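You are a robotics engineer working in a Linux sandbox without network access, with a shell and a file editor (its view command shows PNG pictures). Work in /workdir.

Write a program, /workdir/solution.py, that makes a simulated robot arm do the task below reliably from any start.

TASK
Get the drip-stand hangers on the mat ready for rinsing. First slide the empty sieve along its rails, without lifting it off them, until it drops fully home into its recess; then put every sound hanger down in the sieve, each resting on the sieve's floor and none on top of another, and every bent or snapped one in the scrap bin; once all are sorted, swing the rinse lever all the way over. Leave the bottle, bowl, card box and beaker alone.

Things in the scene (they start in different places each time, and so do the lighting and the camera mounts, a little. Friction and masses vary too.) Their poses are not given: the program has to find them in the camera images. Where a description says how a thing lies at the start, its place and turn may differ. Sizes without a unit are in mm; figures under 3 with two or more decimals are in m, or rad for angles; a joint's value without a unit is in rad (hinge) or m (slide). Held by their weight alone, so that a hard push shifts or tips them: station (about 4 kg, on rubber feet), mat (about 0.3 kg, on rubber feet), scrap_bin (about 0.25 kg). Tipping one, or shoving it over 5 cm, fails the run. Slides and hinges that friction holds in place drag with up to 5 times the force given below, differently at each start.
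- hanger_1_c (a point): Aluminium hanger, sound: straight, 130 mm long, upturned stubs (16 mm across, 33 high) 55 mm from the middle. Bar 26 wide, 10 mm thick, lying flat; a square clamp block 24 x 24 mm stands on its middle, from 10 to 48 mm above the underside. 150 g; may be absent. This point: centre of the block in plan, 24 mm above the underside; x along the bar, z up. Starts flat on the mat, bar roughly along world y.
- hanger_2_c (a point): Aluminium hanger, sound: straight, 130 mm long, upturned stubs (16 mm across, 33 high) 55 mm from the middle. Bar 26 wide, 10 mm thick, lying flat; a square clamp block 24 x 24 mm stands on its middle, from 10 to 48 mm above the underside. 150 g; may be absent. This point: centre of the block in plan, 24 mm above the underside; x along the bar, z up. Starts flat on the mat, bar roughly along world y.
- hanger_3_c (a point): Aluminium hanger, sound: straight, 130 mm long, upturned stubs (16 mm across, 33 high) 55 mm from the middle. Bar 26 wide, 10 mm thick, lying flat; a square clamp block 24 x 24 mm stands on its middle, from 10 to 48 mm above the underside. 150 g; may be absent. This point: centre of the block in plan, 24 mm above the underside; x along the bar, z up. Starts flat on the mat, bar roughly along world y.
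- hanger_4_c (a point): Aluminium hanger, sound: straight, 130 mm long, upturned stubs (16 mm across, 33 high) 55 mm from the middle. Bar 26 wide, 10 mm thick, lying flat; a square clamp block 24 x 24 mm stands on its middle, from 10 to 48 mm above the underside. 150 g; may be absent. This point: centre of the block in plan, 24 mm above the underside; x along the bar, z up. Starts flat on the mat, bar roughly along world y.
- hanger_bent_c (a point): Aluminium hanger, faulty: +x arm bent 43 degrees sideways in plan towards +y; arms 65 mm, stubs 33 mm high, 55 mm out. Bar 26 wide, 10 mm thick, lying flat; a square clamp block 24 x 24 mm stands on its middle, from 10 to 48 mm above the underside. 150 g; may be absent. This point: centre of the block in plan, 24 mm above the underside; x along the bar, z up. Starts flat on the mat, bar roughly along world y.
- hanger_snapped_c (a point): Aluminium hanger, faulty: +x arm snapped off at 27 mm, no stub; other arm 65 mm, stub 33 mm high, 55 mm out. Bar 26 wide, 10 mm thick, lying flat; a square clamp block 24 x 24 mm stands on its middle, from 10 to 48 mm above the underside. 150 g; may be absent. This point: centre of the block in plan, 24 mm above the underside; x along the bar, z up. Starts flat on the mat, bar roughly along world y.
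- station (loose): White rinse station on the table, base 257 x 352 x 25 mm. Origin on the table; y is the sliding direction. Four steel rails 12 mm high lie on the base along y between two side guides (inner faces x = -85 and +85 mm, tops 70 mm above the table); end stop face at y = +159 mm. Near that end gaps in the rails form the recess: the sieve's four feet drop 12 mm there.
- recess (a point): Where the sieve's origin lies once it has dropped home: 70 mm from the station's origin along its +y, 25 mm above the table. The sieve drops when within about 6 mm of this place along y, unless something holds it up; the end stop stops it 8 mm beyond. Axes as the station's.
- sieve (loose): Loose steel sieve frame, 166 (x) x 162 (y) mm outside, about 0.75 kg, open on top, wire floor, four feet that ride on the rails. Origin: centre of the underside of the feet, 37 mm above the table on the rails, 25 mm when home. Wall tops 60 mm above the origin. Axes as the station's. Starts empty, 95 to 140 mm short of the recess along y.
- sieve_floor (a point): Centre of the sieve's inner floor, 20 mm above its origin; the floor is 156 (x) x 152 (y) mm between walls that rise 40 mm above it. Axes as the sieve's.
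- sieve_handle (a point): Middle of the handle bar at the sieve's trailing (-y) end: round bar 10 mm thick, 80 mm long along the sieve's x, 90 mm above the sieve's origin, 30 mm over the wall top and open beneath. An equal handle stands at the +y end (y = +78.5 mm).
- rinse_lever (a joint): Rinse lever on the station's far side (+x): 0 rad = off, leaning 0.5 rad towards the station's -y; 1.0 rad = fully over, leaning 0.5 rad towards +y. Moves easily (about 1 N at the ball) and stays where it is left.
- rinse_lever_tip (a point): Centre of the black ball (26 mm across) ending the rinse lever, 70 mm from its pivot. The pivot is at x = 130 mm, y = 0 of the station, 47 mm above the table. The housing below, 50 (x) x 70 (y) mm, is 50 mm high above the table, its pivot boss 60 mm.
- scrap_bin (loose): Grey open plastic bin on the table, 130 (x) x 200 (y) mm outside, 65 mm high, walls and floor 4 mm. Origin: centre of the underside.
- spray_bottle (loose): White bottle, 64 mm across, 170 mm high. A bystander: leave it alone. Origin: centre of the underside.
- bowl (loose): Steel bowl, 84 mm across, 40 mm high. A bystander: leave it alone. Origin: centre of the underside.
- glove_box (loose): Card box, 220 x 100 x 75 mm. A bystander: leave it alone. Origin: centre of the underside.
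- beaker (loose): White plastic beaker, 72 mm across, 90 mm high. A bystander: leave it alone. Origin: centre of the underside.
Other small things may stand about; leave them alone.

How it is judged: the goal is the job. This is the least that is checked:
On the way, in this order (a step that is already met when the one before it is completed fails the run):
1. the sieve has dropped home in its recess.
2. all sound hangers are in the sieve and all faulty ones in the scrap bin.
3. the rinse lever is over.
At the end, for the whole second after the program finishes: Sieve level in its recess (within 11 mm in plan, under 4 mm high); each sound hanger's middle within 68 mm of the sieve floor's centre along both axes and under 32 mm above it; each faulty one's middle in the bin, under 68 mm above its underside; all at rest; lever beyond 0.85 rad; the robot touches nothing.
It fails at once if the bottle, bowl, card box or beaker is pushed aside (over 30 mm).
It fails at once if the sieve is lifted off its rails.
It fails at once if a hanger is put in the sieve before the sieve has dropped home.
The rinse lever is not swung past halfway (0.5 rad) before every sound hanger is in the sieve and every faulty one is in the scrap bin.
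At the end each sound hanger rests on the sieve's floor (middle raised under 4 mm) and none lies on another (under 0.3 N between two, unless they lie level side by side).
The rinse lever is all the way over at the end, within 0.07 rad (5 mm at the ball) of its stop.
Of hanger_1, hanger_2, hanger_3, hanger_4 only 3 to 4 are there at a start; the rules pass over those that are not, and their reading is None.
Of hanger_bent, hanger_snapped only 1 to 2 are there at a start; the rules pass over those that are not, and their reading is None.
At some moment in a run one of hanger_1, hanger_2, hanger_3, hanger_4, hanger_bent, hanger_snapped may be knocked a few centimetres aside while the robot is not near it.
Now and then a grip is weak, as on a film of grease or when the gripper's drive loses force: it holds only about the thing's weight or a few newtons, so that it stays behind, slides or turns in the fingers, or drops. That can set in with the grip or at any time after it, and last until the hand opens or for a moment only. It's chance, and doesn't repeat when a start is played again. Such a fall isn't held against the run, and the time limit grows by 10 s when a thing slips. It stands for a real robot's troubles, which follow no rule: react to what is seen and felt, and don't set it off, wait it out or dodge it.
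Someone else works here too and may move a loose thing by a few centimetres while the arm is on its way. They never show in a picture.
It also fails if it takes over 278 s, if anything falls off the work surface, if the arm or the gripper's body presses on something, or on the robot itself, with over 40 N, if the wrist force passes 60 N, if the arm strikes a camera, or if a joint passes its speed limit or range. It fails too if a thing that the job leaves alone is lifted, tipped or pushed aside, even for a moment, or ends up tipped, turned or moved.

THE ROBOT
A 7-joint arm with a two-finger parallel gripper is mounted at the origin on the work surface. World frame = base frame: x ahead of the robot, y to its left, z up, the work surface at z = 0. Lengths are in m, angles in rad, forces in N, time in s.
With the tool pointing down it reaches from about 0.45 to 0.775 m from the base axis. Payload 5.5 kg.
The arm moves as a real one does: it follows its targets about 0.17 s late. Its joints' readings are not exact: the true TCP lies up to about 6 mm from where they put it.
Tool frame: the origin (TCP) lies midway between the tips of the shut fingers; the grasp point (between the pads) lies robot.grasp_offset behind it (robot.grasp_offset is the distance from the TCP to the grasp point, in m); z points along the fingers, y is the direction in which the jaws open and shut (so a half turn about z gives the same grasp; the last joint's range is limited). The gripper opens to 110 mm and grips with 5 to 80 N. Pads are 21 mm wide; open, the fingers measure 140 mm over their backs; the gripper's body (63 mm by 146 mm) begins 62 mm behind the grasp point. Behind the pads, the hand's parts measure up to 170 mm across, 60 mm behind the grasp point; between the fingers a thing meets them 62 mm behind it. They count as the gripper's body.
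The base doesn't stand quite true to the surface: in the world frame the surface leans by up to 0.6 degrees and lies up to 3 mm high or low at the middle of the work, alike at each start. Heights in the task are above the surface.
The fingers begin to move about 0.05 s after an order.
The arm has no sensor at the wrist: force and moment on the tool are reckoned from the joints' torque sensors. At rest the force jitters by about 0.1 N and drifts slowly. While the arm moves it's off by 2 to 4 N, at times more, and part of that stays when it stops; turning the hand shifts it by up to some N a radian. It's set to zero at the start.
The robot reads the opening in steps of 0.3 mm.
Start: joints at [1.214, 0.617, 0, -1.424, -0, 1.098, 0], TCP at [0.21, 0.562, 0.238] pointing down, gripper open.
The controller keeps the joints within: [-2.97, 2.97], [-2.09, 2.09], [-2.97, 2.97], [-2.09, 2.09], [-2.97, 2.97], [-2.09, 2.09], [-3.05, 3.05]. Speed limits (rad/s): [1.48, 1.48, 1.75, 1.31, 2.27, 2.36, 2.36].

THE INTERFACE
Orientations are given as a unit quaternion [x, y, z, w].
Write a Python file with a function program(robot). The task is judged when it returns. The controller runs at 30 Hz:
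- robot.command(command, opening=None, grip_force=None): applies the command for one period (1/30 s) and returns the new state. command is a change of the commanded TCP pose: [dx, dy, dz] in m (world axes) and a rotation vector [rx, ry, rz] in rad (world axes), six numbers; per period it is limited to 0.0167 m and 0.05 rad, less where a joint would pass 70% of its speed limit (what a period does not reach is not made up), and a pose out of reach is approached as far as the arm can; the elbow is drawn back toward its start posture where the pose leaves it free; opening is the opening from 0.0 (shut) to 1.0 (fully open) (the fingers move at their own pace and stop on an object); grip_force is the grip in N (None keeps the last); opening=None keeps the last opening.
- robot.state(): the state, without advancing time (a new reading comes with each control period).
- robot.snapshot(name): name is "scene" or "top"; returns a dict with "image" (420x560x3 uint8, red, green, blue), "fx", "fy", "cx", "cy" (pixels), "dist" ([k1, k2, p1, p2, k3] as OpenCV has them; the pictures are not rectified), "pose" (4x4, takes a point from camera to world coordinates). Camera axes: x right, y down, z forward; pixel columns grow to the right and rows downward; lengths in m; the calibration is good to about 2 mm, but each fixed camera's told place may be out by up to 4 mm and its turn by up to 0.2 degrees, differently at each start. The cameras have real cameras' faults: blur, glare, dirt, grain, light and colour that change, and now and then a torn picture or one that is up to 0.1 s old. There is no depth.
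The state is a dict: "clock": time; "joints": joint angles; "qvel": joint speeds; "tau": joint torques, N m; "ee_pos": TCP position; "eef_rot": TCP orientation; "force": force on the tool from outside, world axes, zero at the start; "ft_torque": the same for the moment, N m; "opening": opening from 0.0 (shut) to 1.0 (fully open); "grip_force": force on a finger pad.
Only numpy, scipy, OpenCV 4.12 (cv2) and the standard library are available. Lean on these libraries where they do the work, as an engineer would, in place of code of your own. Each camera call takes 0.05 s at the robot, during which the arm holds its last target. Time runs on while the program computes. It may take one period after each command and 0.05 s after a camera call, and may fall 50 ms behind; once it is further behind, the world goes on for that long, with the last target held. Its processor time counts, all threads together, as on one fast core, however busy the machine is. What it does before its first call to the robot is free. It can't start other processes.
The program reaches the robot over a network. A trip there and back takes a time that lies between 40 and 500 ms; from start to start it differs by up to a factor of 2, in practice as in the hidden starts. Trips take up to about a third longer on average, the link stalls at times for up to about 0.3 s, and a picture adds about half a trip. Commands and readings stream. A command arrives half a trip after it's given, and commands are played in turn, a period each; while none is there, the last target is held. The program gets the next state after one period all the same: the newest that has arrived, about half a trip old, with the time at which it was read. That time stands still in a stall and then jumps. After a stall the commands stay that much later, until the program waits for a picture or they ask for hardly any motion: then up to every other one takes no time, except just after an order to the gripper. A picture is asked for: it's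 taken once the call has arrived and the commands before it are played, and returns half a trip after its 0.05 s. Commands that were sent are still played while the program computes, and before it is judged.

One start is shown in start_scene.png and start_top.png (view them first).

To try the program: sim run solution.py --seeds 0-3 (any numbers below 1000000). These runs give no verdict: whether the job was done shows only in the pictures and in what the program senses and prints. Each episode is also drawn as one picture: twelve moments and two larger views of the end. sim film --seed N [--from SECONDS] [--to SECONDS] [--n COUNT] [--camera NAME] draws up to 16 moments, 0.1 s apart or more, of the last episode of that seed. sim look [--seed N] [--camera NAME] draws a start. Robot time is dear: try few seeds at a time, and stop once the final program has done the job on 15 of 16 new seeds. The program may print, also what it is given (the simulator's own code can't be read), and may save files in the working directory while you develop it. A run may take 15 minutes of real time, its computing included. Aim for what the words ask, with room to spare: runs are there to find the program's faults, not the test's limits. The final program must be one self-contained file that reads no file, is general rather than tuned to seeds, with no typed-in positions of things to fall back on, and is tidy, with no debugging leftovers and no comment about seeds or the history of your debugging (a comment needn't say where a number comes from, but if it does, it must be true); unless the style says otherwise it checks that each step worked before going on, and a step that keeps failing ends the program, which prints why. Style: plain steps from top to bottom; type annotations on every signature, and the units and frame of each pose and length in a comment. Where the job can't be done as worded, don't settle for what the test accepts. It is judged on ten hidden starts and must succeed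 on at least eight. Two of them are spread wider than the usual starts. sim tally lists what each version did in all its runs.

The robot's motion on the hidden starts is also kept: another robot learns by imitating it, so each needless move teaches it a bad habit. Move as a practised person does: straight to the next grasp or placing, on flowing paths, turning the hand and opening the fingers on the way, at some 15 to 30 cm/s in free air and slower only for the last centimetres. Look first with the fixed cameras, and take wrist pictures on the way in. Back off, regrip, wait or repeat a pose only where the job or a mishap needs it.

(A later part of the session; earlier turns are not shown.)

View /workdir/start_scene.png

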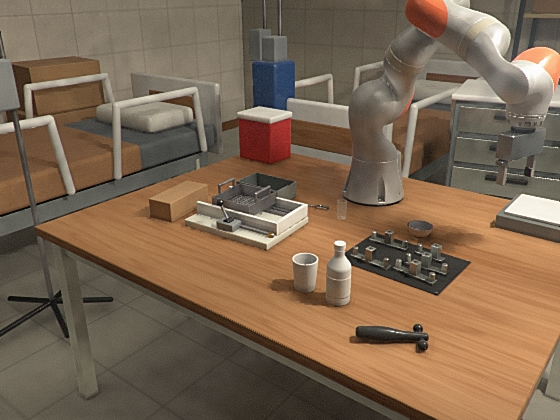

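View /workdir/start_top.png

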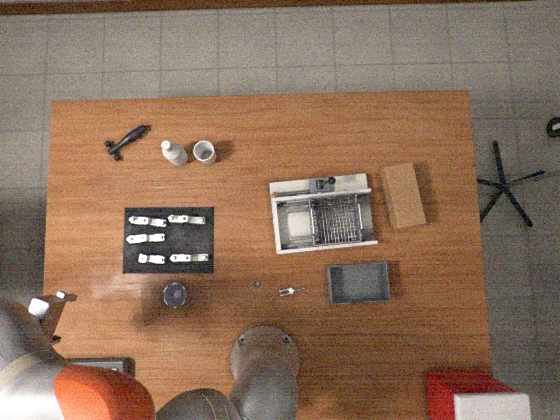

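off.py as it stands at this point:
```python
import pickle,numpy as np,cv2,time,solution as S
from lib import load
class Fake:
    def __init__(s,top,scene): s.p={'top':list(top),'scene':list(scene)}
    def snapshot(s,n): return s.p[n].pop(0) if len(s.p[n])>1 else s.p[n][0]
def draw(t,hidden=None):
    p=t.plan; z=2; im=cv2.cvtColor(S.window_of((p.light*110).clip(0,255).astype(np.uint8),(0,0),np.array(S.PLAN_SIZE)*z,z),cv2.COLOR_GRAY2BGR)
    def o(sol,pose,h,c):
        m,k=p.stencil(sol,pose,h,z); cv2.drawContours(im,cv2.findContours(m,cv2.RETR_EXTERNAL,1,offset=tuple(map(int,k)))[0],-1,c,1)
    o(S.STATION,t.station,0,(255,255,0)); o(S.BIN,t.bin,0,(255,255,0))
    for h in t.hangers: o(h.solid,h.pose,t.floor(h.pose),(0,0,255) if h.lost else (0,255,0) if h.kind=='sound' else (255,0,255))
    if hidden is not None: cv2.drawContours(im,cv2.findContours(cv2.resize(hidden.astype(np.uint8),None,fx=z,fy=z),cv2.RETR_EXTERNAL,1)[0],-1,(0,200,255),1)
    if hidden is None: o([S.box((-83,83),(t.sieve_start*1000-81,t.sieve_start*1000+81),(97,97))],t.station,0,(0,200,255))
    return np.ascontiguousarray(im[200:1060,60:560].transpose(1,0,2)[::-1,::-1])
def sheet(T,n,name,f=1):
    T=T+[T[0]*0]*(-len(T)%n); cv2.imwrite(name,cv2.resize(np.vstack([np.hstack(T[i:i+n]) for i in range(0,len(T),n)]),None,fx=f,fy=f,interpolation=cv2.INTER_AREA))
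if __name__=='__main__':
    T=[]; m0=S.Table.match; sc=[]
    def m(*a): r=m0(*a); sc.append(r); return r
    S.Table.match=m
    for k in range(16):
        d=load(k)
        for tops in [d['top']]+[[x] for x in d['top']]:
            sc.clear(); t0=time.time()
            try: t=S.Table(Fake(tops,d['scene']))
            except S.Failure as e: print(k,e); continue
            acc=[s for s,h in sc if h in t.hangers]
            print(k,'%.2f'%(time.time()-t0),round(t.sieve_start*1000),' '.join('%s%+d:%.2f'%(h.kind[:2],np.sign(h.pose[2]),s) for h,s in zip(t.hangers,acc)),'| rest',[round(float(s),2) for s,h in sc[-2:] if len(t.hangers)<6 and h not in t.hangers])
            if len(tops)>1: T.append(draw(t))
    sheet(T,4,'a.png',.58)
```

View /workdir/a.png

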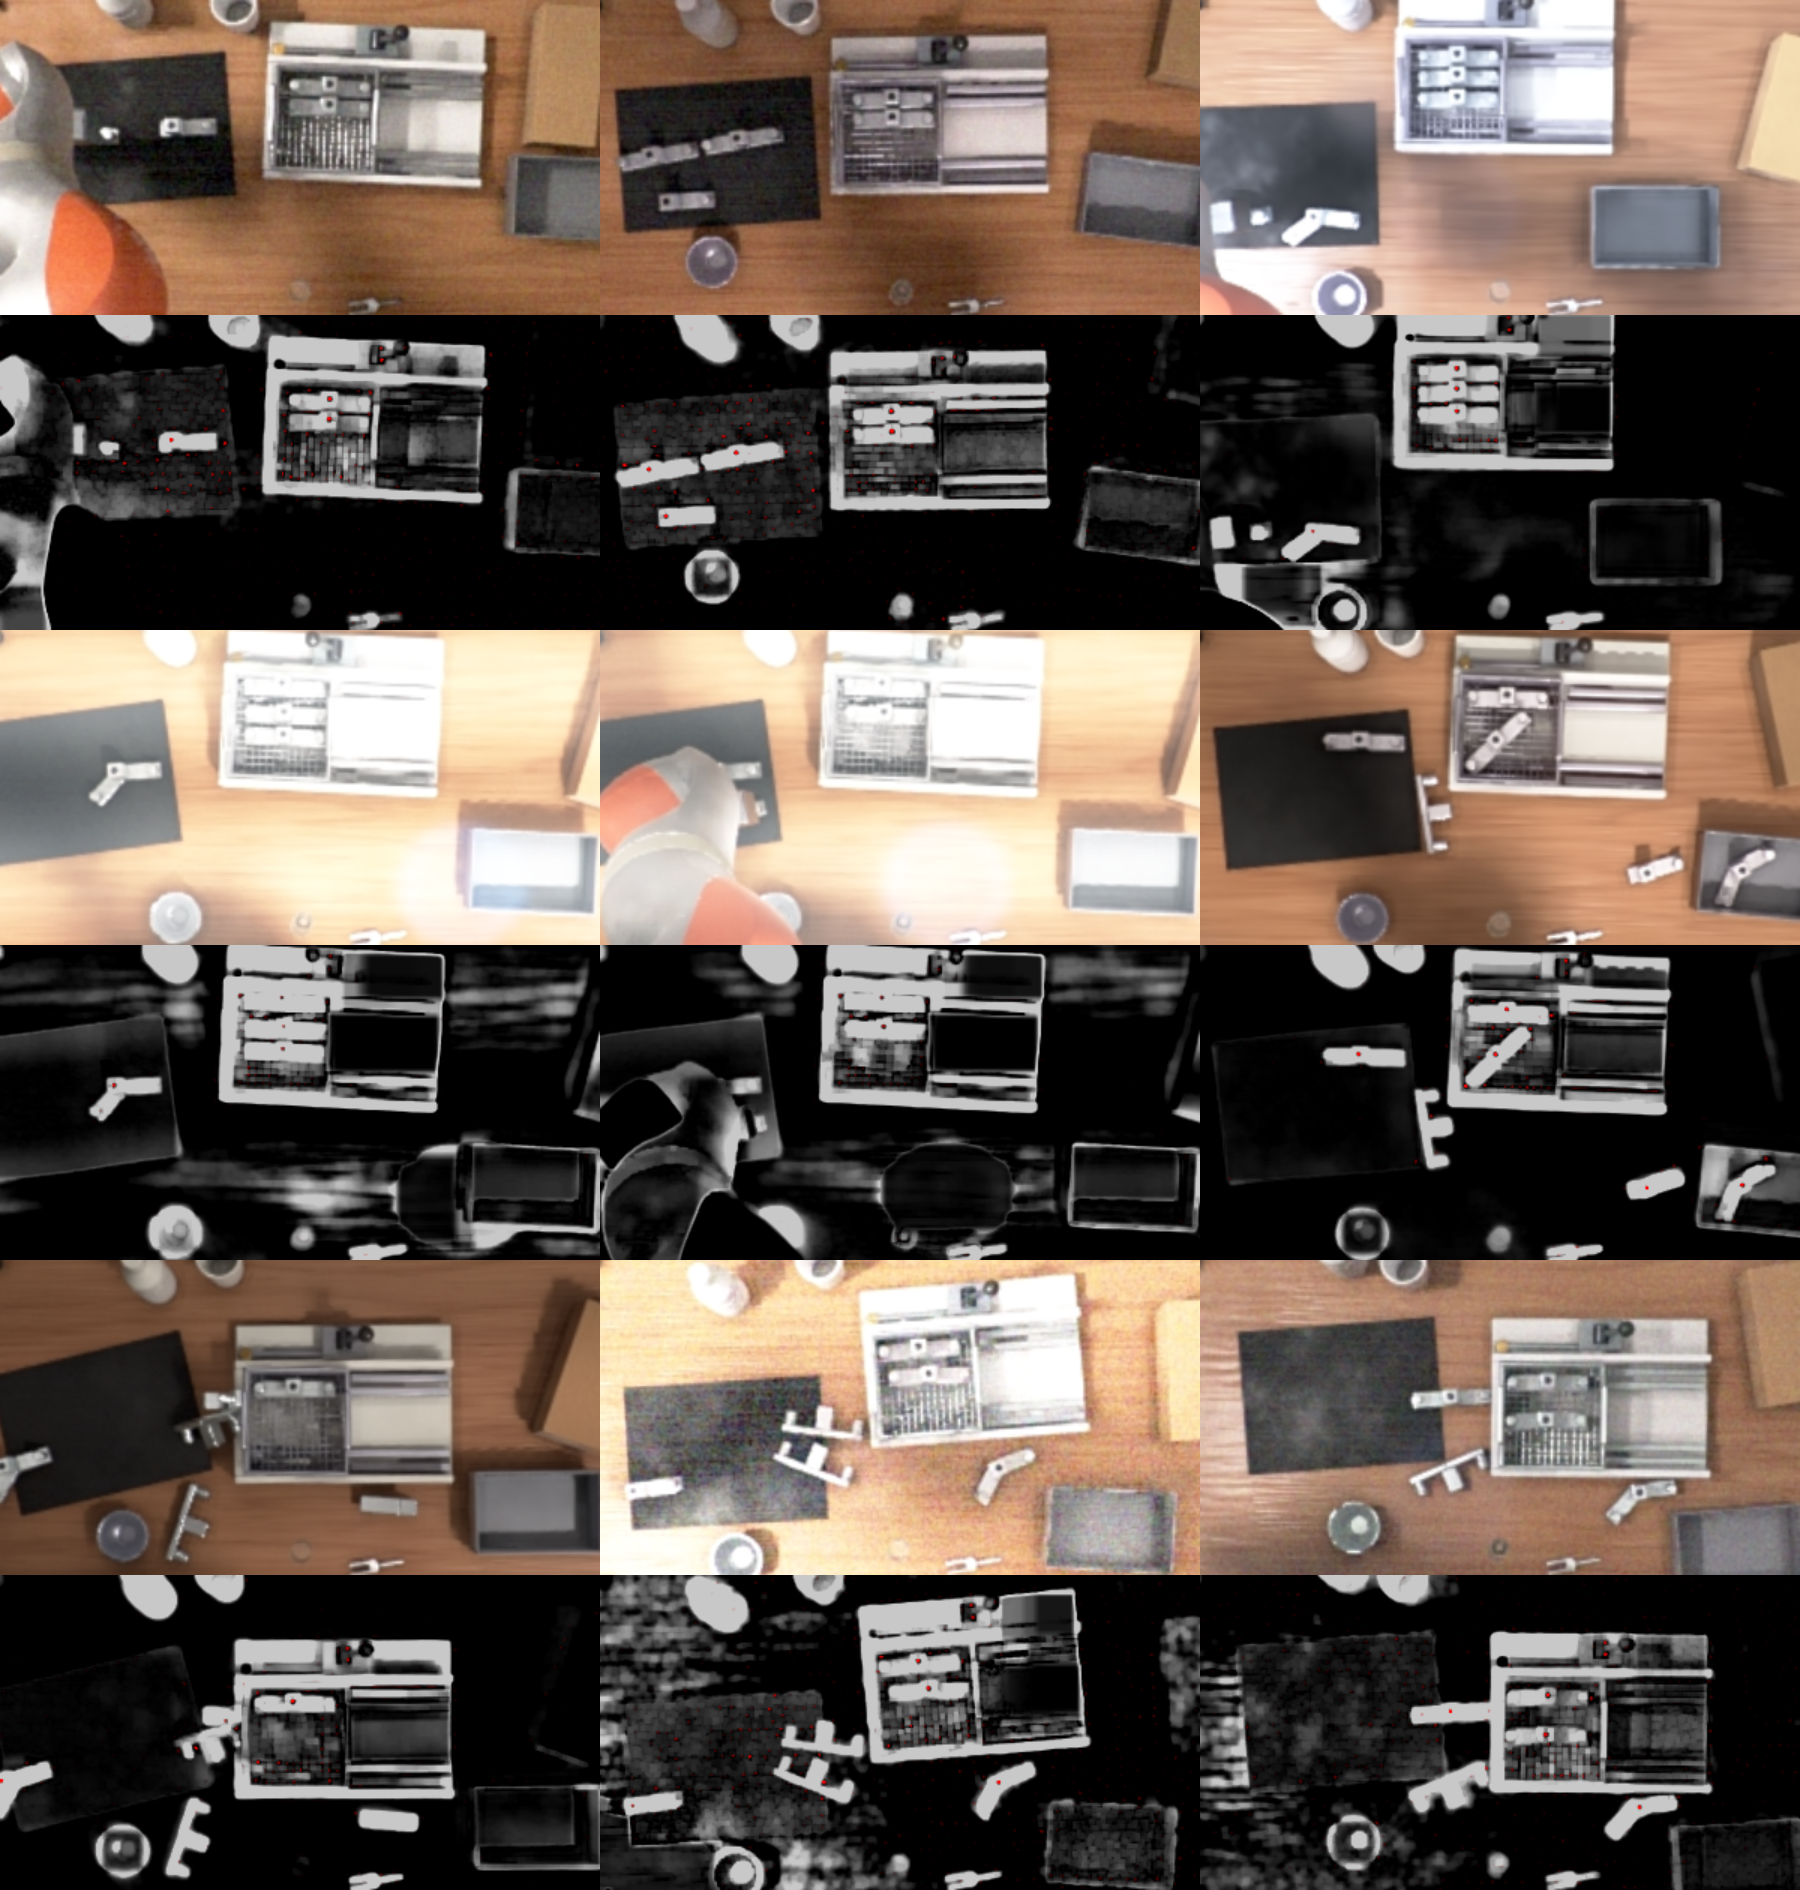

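```bash
cd /workdir; sed -i 's/; z=2; im/; z=2.; im/; s/np.array(S.PLAN_SIZE)\*z,z/np.array(S.PLAN_SIZE)*z,z/; s/sc\[-2:\]/sc[-1:]/' off.py; python3 off.py
```

View /workdir/a.png

```text
0 1.09 -29 be+1:0.96 so+1:0.95 so+1:0.94 so+1:0.97 so+1:0.84 | rest [0.16]
0 0.84 -29 be+1:0.95 so+1:0.95 so+1:0.94 so+1:0.96 so+1:0.84 | rest [0.16]
0 0.53 -29 so+1:0.95 be+1:0.94 so+1:0.94 so+1:0.96 so+1:0.85 | rest [0.16]
0 0.48 -29 so+1:0.95 be+1:0.95 so+1:0.94 so+1:0.97 so+1:0.83 | rest [0.16]
0 0.38 -84 so+1:0.89 so+1:0.84 so+1:0.62 so+1:0.59 be+1:0.58 | rest [0.14]
1 0.46 -51 be+1:0.95 so+1:0.91 so+1:0.93 so+1:0.98 so+1:0.90 | rest [0.2]
1 0.40 -51 be+1:0.95 so+1:0.91 so+1:0.92 so+1:0.98 so+1:0.89 | rest [0.2]
1 0.36 -51 be+1:0.96 so+1:0.93 so+1:0.93 so+1:1.00 so+1:0.91 | rest [0.21]
1 0.36 -51 be+1:0.95 so+1:0.91 so+1:0.92 so+1:0.90 so+1:0.98 | rest [0.2]
1 0.36 -51 be+1:0.95 so+1:0.92 so+1:0.92 so+1:0.98 so+1:0.90 | rest [0.2]
2 0.46 -36 so+1:0.99 sn+1:1.01 so+1:0.73 so+1:0.63 | rest [0.2]
2 0.32 -36 so+1:0.98 sn+1:1.01 so+1:0.71 so+1:0.67 | rest [0.18]
2 0.35 -37 so+1:0.92 sn+1:0.91 so+1:0.59 so+1:0.59 | rest [0.24]
2 0.47 -36 so+1:0.97 sn+1:1.00 so+1:0.72 so+1:0.60 | rest [0.22]
2 0.50 -36 so+1:1.00 sn+1:0.99 so+1:0.73 so+1:0.66 | rest [0.25]
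3 0.40 -50 so+1:0.99 so+1:0.99 be+1:0.98 so+1:0.93 sn+1:0.86 | rest [0.18]
3 0.36 -50 so+1:0.99 so+1:0.98 be+1:0.98 so+1:0.93 sn+1:0.86 | rest [0.17]
3 0.35 -50 so+1:0.99 be+1:0.98 so+1:0.98 so+1:0.93 sn+1:0.86 | rest [0.17]
3 0.38 -49 so+1:0.99 so+1:0.98 be+1:0.98 so+1:0.93 sn+1:0.86 | rest [0.18]
3 0.46 -50 so+1:0.99 so+1:0.99 be+1:0.98 so+1:0.93 sn+1:0.87 | rest [0.11]
4 0.81 -54 so+1:1.01 so+1:0.99 so+1:1.00 be+1:0.97 so+1:0.94 sn+1:0.94 | rest []
4 0.53 -54 so+1:1.00 so+1:1.01 so+1:1.01 be+1:0.97 so+1:0.94 sn+1:0.95 | rest []
4 0.53 -54 so+1:0.99 so+1:1.01 so+1:1.00 so+1:0.95 be+1:0.95 sn+1:0.93 | rest []
4 0.43 -54 so+1:1.00 so+1:0.99 so+1:0.99 be+1:0.98 so+1:0.93 sn+1:0.96 | rest []
4 0.45 -54 so+1:1.01 so+1:1.00 so+1:1.01 be+1:0.96 so+1:0.95 sn+1:0.94 | rest []
5 0.42 -51 be+1:0.91 so+1:0.88 so+1:0.93 so+1:0.65 so+1:0.58 sn+1:0.48 | rest []
5 0.39 -51 be+1:0.91 so+1:0.88 so+1:0.94 so+1:0.65 so+1:0.57 sn+1:0.48 | rest []
5 0.42 -51 be+1:0.91 so+1:0.88 so+1:0.93 so+1:0.65 so+1:0.58 sn+1:0.50 | rest []
5 0.46 -51 be+1:0.90 so+1:0.88 so+1:0.93 so+1:0.65 so+1:0.57 sn+1:0.50 | rest []
5 0.40 -51 be+1:0.91 so+1:0.89 so+1:0.93 so+1:0.65 so+1:0.58 sn+1:0.49 | rest []
6 0.52 -41 so+1:1.01 so+1:0.98 so+1:1.03 so+1:0.97 sn+1:0.99 | rest [0.17]
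6 0.56 -41 so+1:1.01 so+1:0.98 so+1:0.96 so+1:0.97 sn+1:0.96 | rest [0.19]
6 0.53 -41 so+1:0.99 so+1:0.98 so+1:1.03 so+1:0.97 sn+1:0.99 | rest [0.15]
6 0.59 -41 so+1:0.99 so+1:0.98 so+1:1.02 so+1:0.94 sn+1:0.98 | rest [0.21]
6 0.50 -41 so+1:0.98 so+1:1.03 so+1:0.97 so+1:0.97 sn+1:0.96 | rest [0.24]
7 0.42 -30 sn+1:1.03 so+1:0.94 so+1:0.95 so+1:0.97 so+1:0.97 | rest [0.17]
7 0.43 -30 sn+1:1.04 so+1:0.93 so+1:0.96 so+1:0.98 so+1:0.97 | rest [0.14]
7 0.52 -30 sn+1:1.03 so+1:0.94 so+1:0.95 so+1:0.97 so+1:0.97 | rest [0.17]
7 0.45 -30 sn+1:1.03 so+1:0.94 so+1:0.95 so+1:0.97 so+1:0.96 | rest [0.16]
7 0.48 -31 so+1:0.93 so+1:0.93 so+1:0.93 so+1:0.95 sn+1:1.00 | rest [0.15]
8 0.47 -30 so+1:1.07 be+1:1.01 so+1:1.01 so+1:1.03 so+1:1.05 sn+1:1.00 | rest []
8 0.50 -30 so+1:1.07 so+1:1.00 so+1:1.03 so+1:1.05 be+1:1.00 sn+1:1.00 | rest []
8 0.42 -30 so+1:1.07 be+1:1.01 so+1:1.01 so+1:1.03 so+1:1.06 sn+1:1.01 | rest []
8 0.43 -30 so+1:1.08 be+1:1.02 so+1:1.01 so+1:1.03 so+1:1.05 sn+1:1.02 | rest []
8 0.36 -30 so+1:1.07 be+1:1.02 so+1:1.02 so+1:1.03 so+1:1.05 sn+1:1.01 | rest []
9 0.53 -28 be+1:0.97 so+1:0.99 so+1:0.91 so+1:0.97 so+1:0.78 sn+1:0.71 | rest []
9 0.46 -29 so+1:0.98 be+1:0.96 so+1:0.91 so+1:0.97 so+1:0.77 sn+1:0.71 | rest []
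9 0.46 -28 be+1:1.00 so+1:0.97 so+1:1.00 so+1:0.96 so+1:0.87 sn+1:0.85 | rest []
9 0.39 -29 so+1:1.00 be+1:0.93 so+1:0.92 so+1:0.80 so+1:0.69 sn+1:0.57 | rest []
9 0.39 -29 so+1:0.99 so+1:0.94 be+1:0.92 so+1:0.79 so+1:0.70 sn+1:0.61 | rest []
10 0.48 -62 so+1:1.00 so+1:1.00 so+1:0.99 be+1:0.99 so+1:0.93 | rest [0.2]
10 0.46 -63 so+1:1.00 so+1:1.00 so+1:1.00 be+1:0.99 so+1:0.92 | rest [0.21]
10 0.41 -63 so+1:1.04 be+1:1.03 so+1:0.97 so+1:0.92 so+1:0.89 | rest [0.2]
10 0.43 -62 so+1:1.00 be+1:1.00 so+1:0.99 so+1:1.00 so+1:0.92 | rest [0.19]
10 0.39 -63 be+1:1.01 so+1:1.00 so+1:1.02 so+1:0.94 so+1:1.00 | rest [0.2]
11 0.39 -27 be+1:1.04 so+1:0.97 so+1:0.86 so+1:0.90 | rest [0.13]
11 0.44 -27 be+1:1.03 so+1:0.97 so+1:0.90 so+1:0.96 | rest [0.16]
11 0.41 -28 so+1:0.87 be+1:0.83 so+1:0.79 so+1:0.62 | rest [0.15]
11 0.37 -27 be+1:1.05 so+1:1.00 so+1:0.88 so+1:0.90 | rest [0.17]
11 0.36 -27 be+1:0.98 so+1:0.98 so+1:1.00 so+1:0.95 | rest [0.11]
12 0.44 -60 so+1:1.08 so+1:1.06 so+1:1.02 sn+1:1.06 | rest [0.06]
12 0.43 -60 so+1:1.08 so+1:1.06 so+1:1.03 sn+1:1.06 | rest [0.06]
12 0.51 -60 so+1:1.08 so+1:1.06 so+1:1.03 sn+1:1.05 | rest [0.11]
12 0.53 -60 so+1:1.08 so+1:1.07 so+1:1.02 sn+1:1.08 | rest [0.16]
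12 0.47 -59 so+1:1.07 so+1:1.06 so+1:1.03 sn+1:1.04 | rest [0.02]
13 0.46 -27 so+1:1.01 be+1:0.99 so+1:0.87 so+1:0.76 so+1:0.73 | rest [0.23]
13 0.46 -27 so+1:1.01 be+1:0.99 so+1:0.87 so+1:0.75 so+1:0.73 | rest [0.28]
13 0.39 -27 be+1:1.00 so+1:0.99 so+1:0.83 so+1:0.75 so+1:0.72 | rest [0.24]
13 0.36 -27 so+1:1.00 be+1:0.99 so+1:0.86 so+1:0.75 so+1:0.72 | rest [0.29]
13 0.33 -27 so+1:0.89 be+1:0.88 so+1:0.68 so+1:0.59 so+1:0.60 | rest [0.36]
14 0.48 -68 so+1:0.97 so+1:1.00 sn+1:1.04 so+1:0.95 | rest [0.05]
14 0.48 -68 so+1:1.00 sn+1:1.05 so+1:0.94 so+1:0.90 | rest [0.06]
14 0.41 -68 so+1:1.01 so+1:1.01 sn+1:1.04 so+1:0.95 | rest [0.11]
14 0.42 -68 so+1:1.00 so+1:0.99 so+1:0.99 sn+1:1.02 | rest [0.07]
14 0.40 -68 so+1:0.98 sn+1:1.04 so+1:0.91 so+1:0.92 | rest [0.07]
15 0.40 -25 so+1:1.00 so+1:1.08 so+1:0.97 so+1:0.97 sn+1:1.04 | rest [0.15]
15 0.37 -25 so+1:1.08 so+1:0.99 so+1:0.96 sn+1:1.04 so+1:0.96 | rest [0.14]
15 0.38 -25 so+1:1.00 so+1:1.07 so+1:0.97 so+1:0.97 sn+1:1.04 | rest [0.04]
15 0.51 -25 so+1:1.07 so+1:1.00 so+1:0.97 so+1:0.97 sn+1:1.04 | rest [0.19]
15 0.47 -25 so+1:1.00 so+1:1.08 so+1:0.97 so+1:0.97 sn+1:1.04 | rest [0.18]
```

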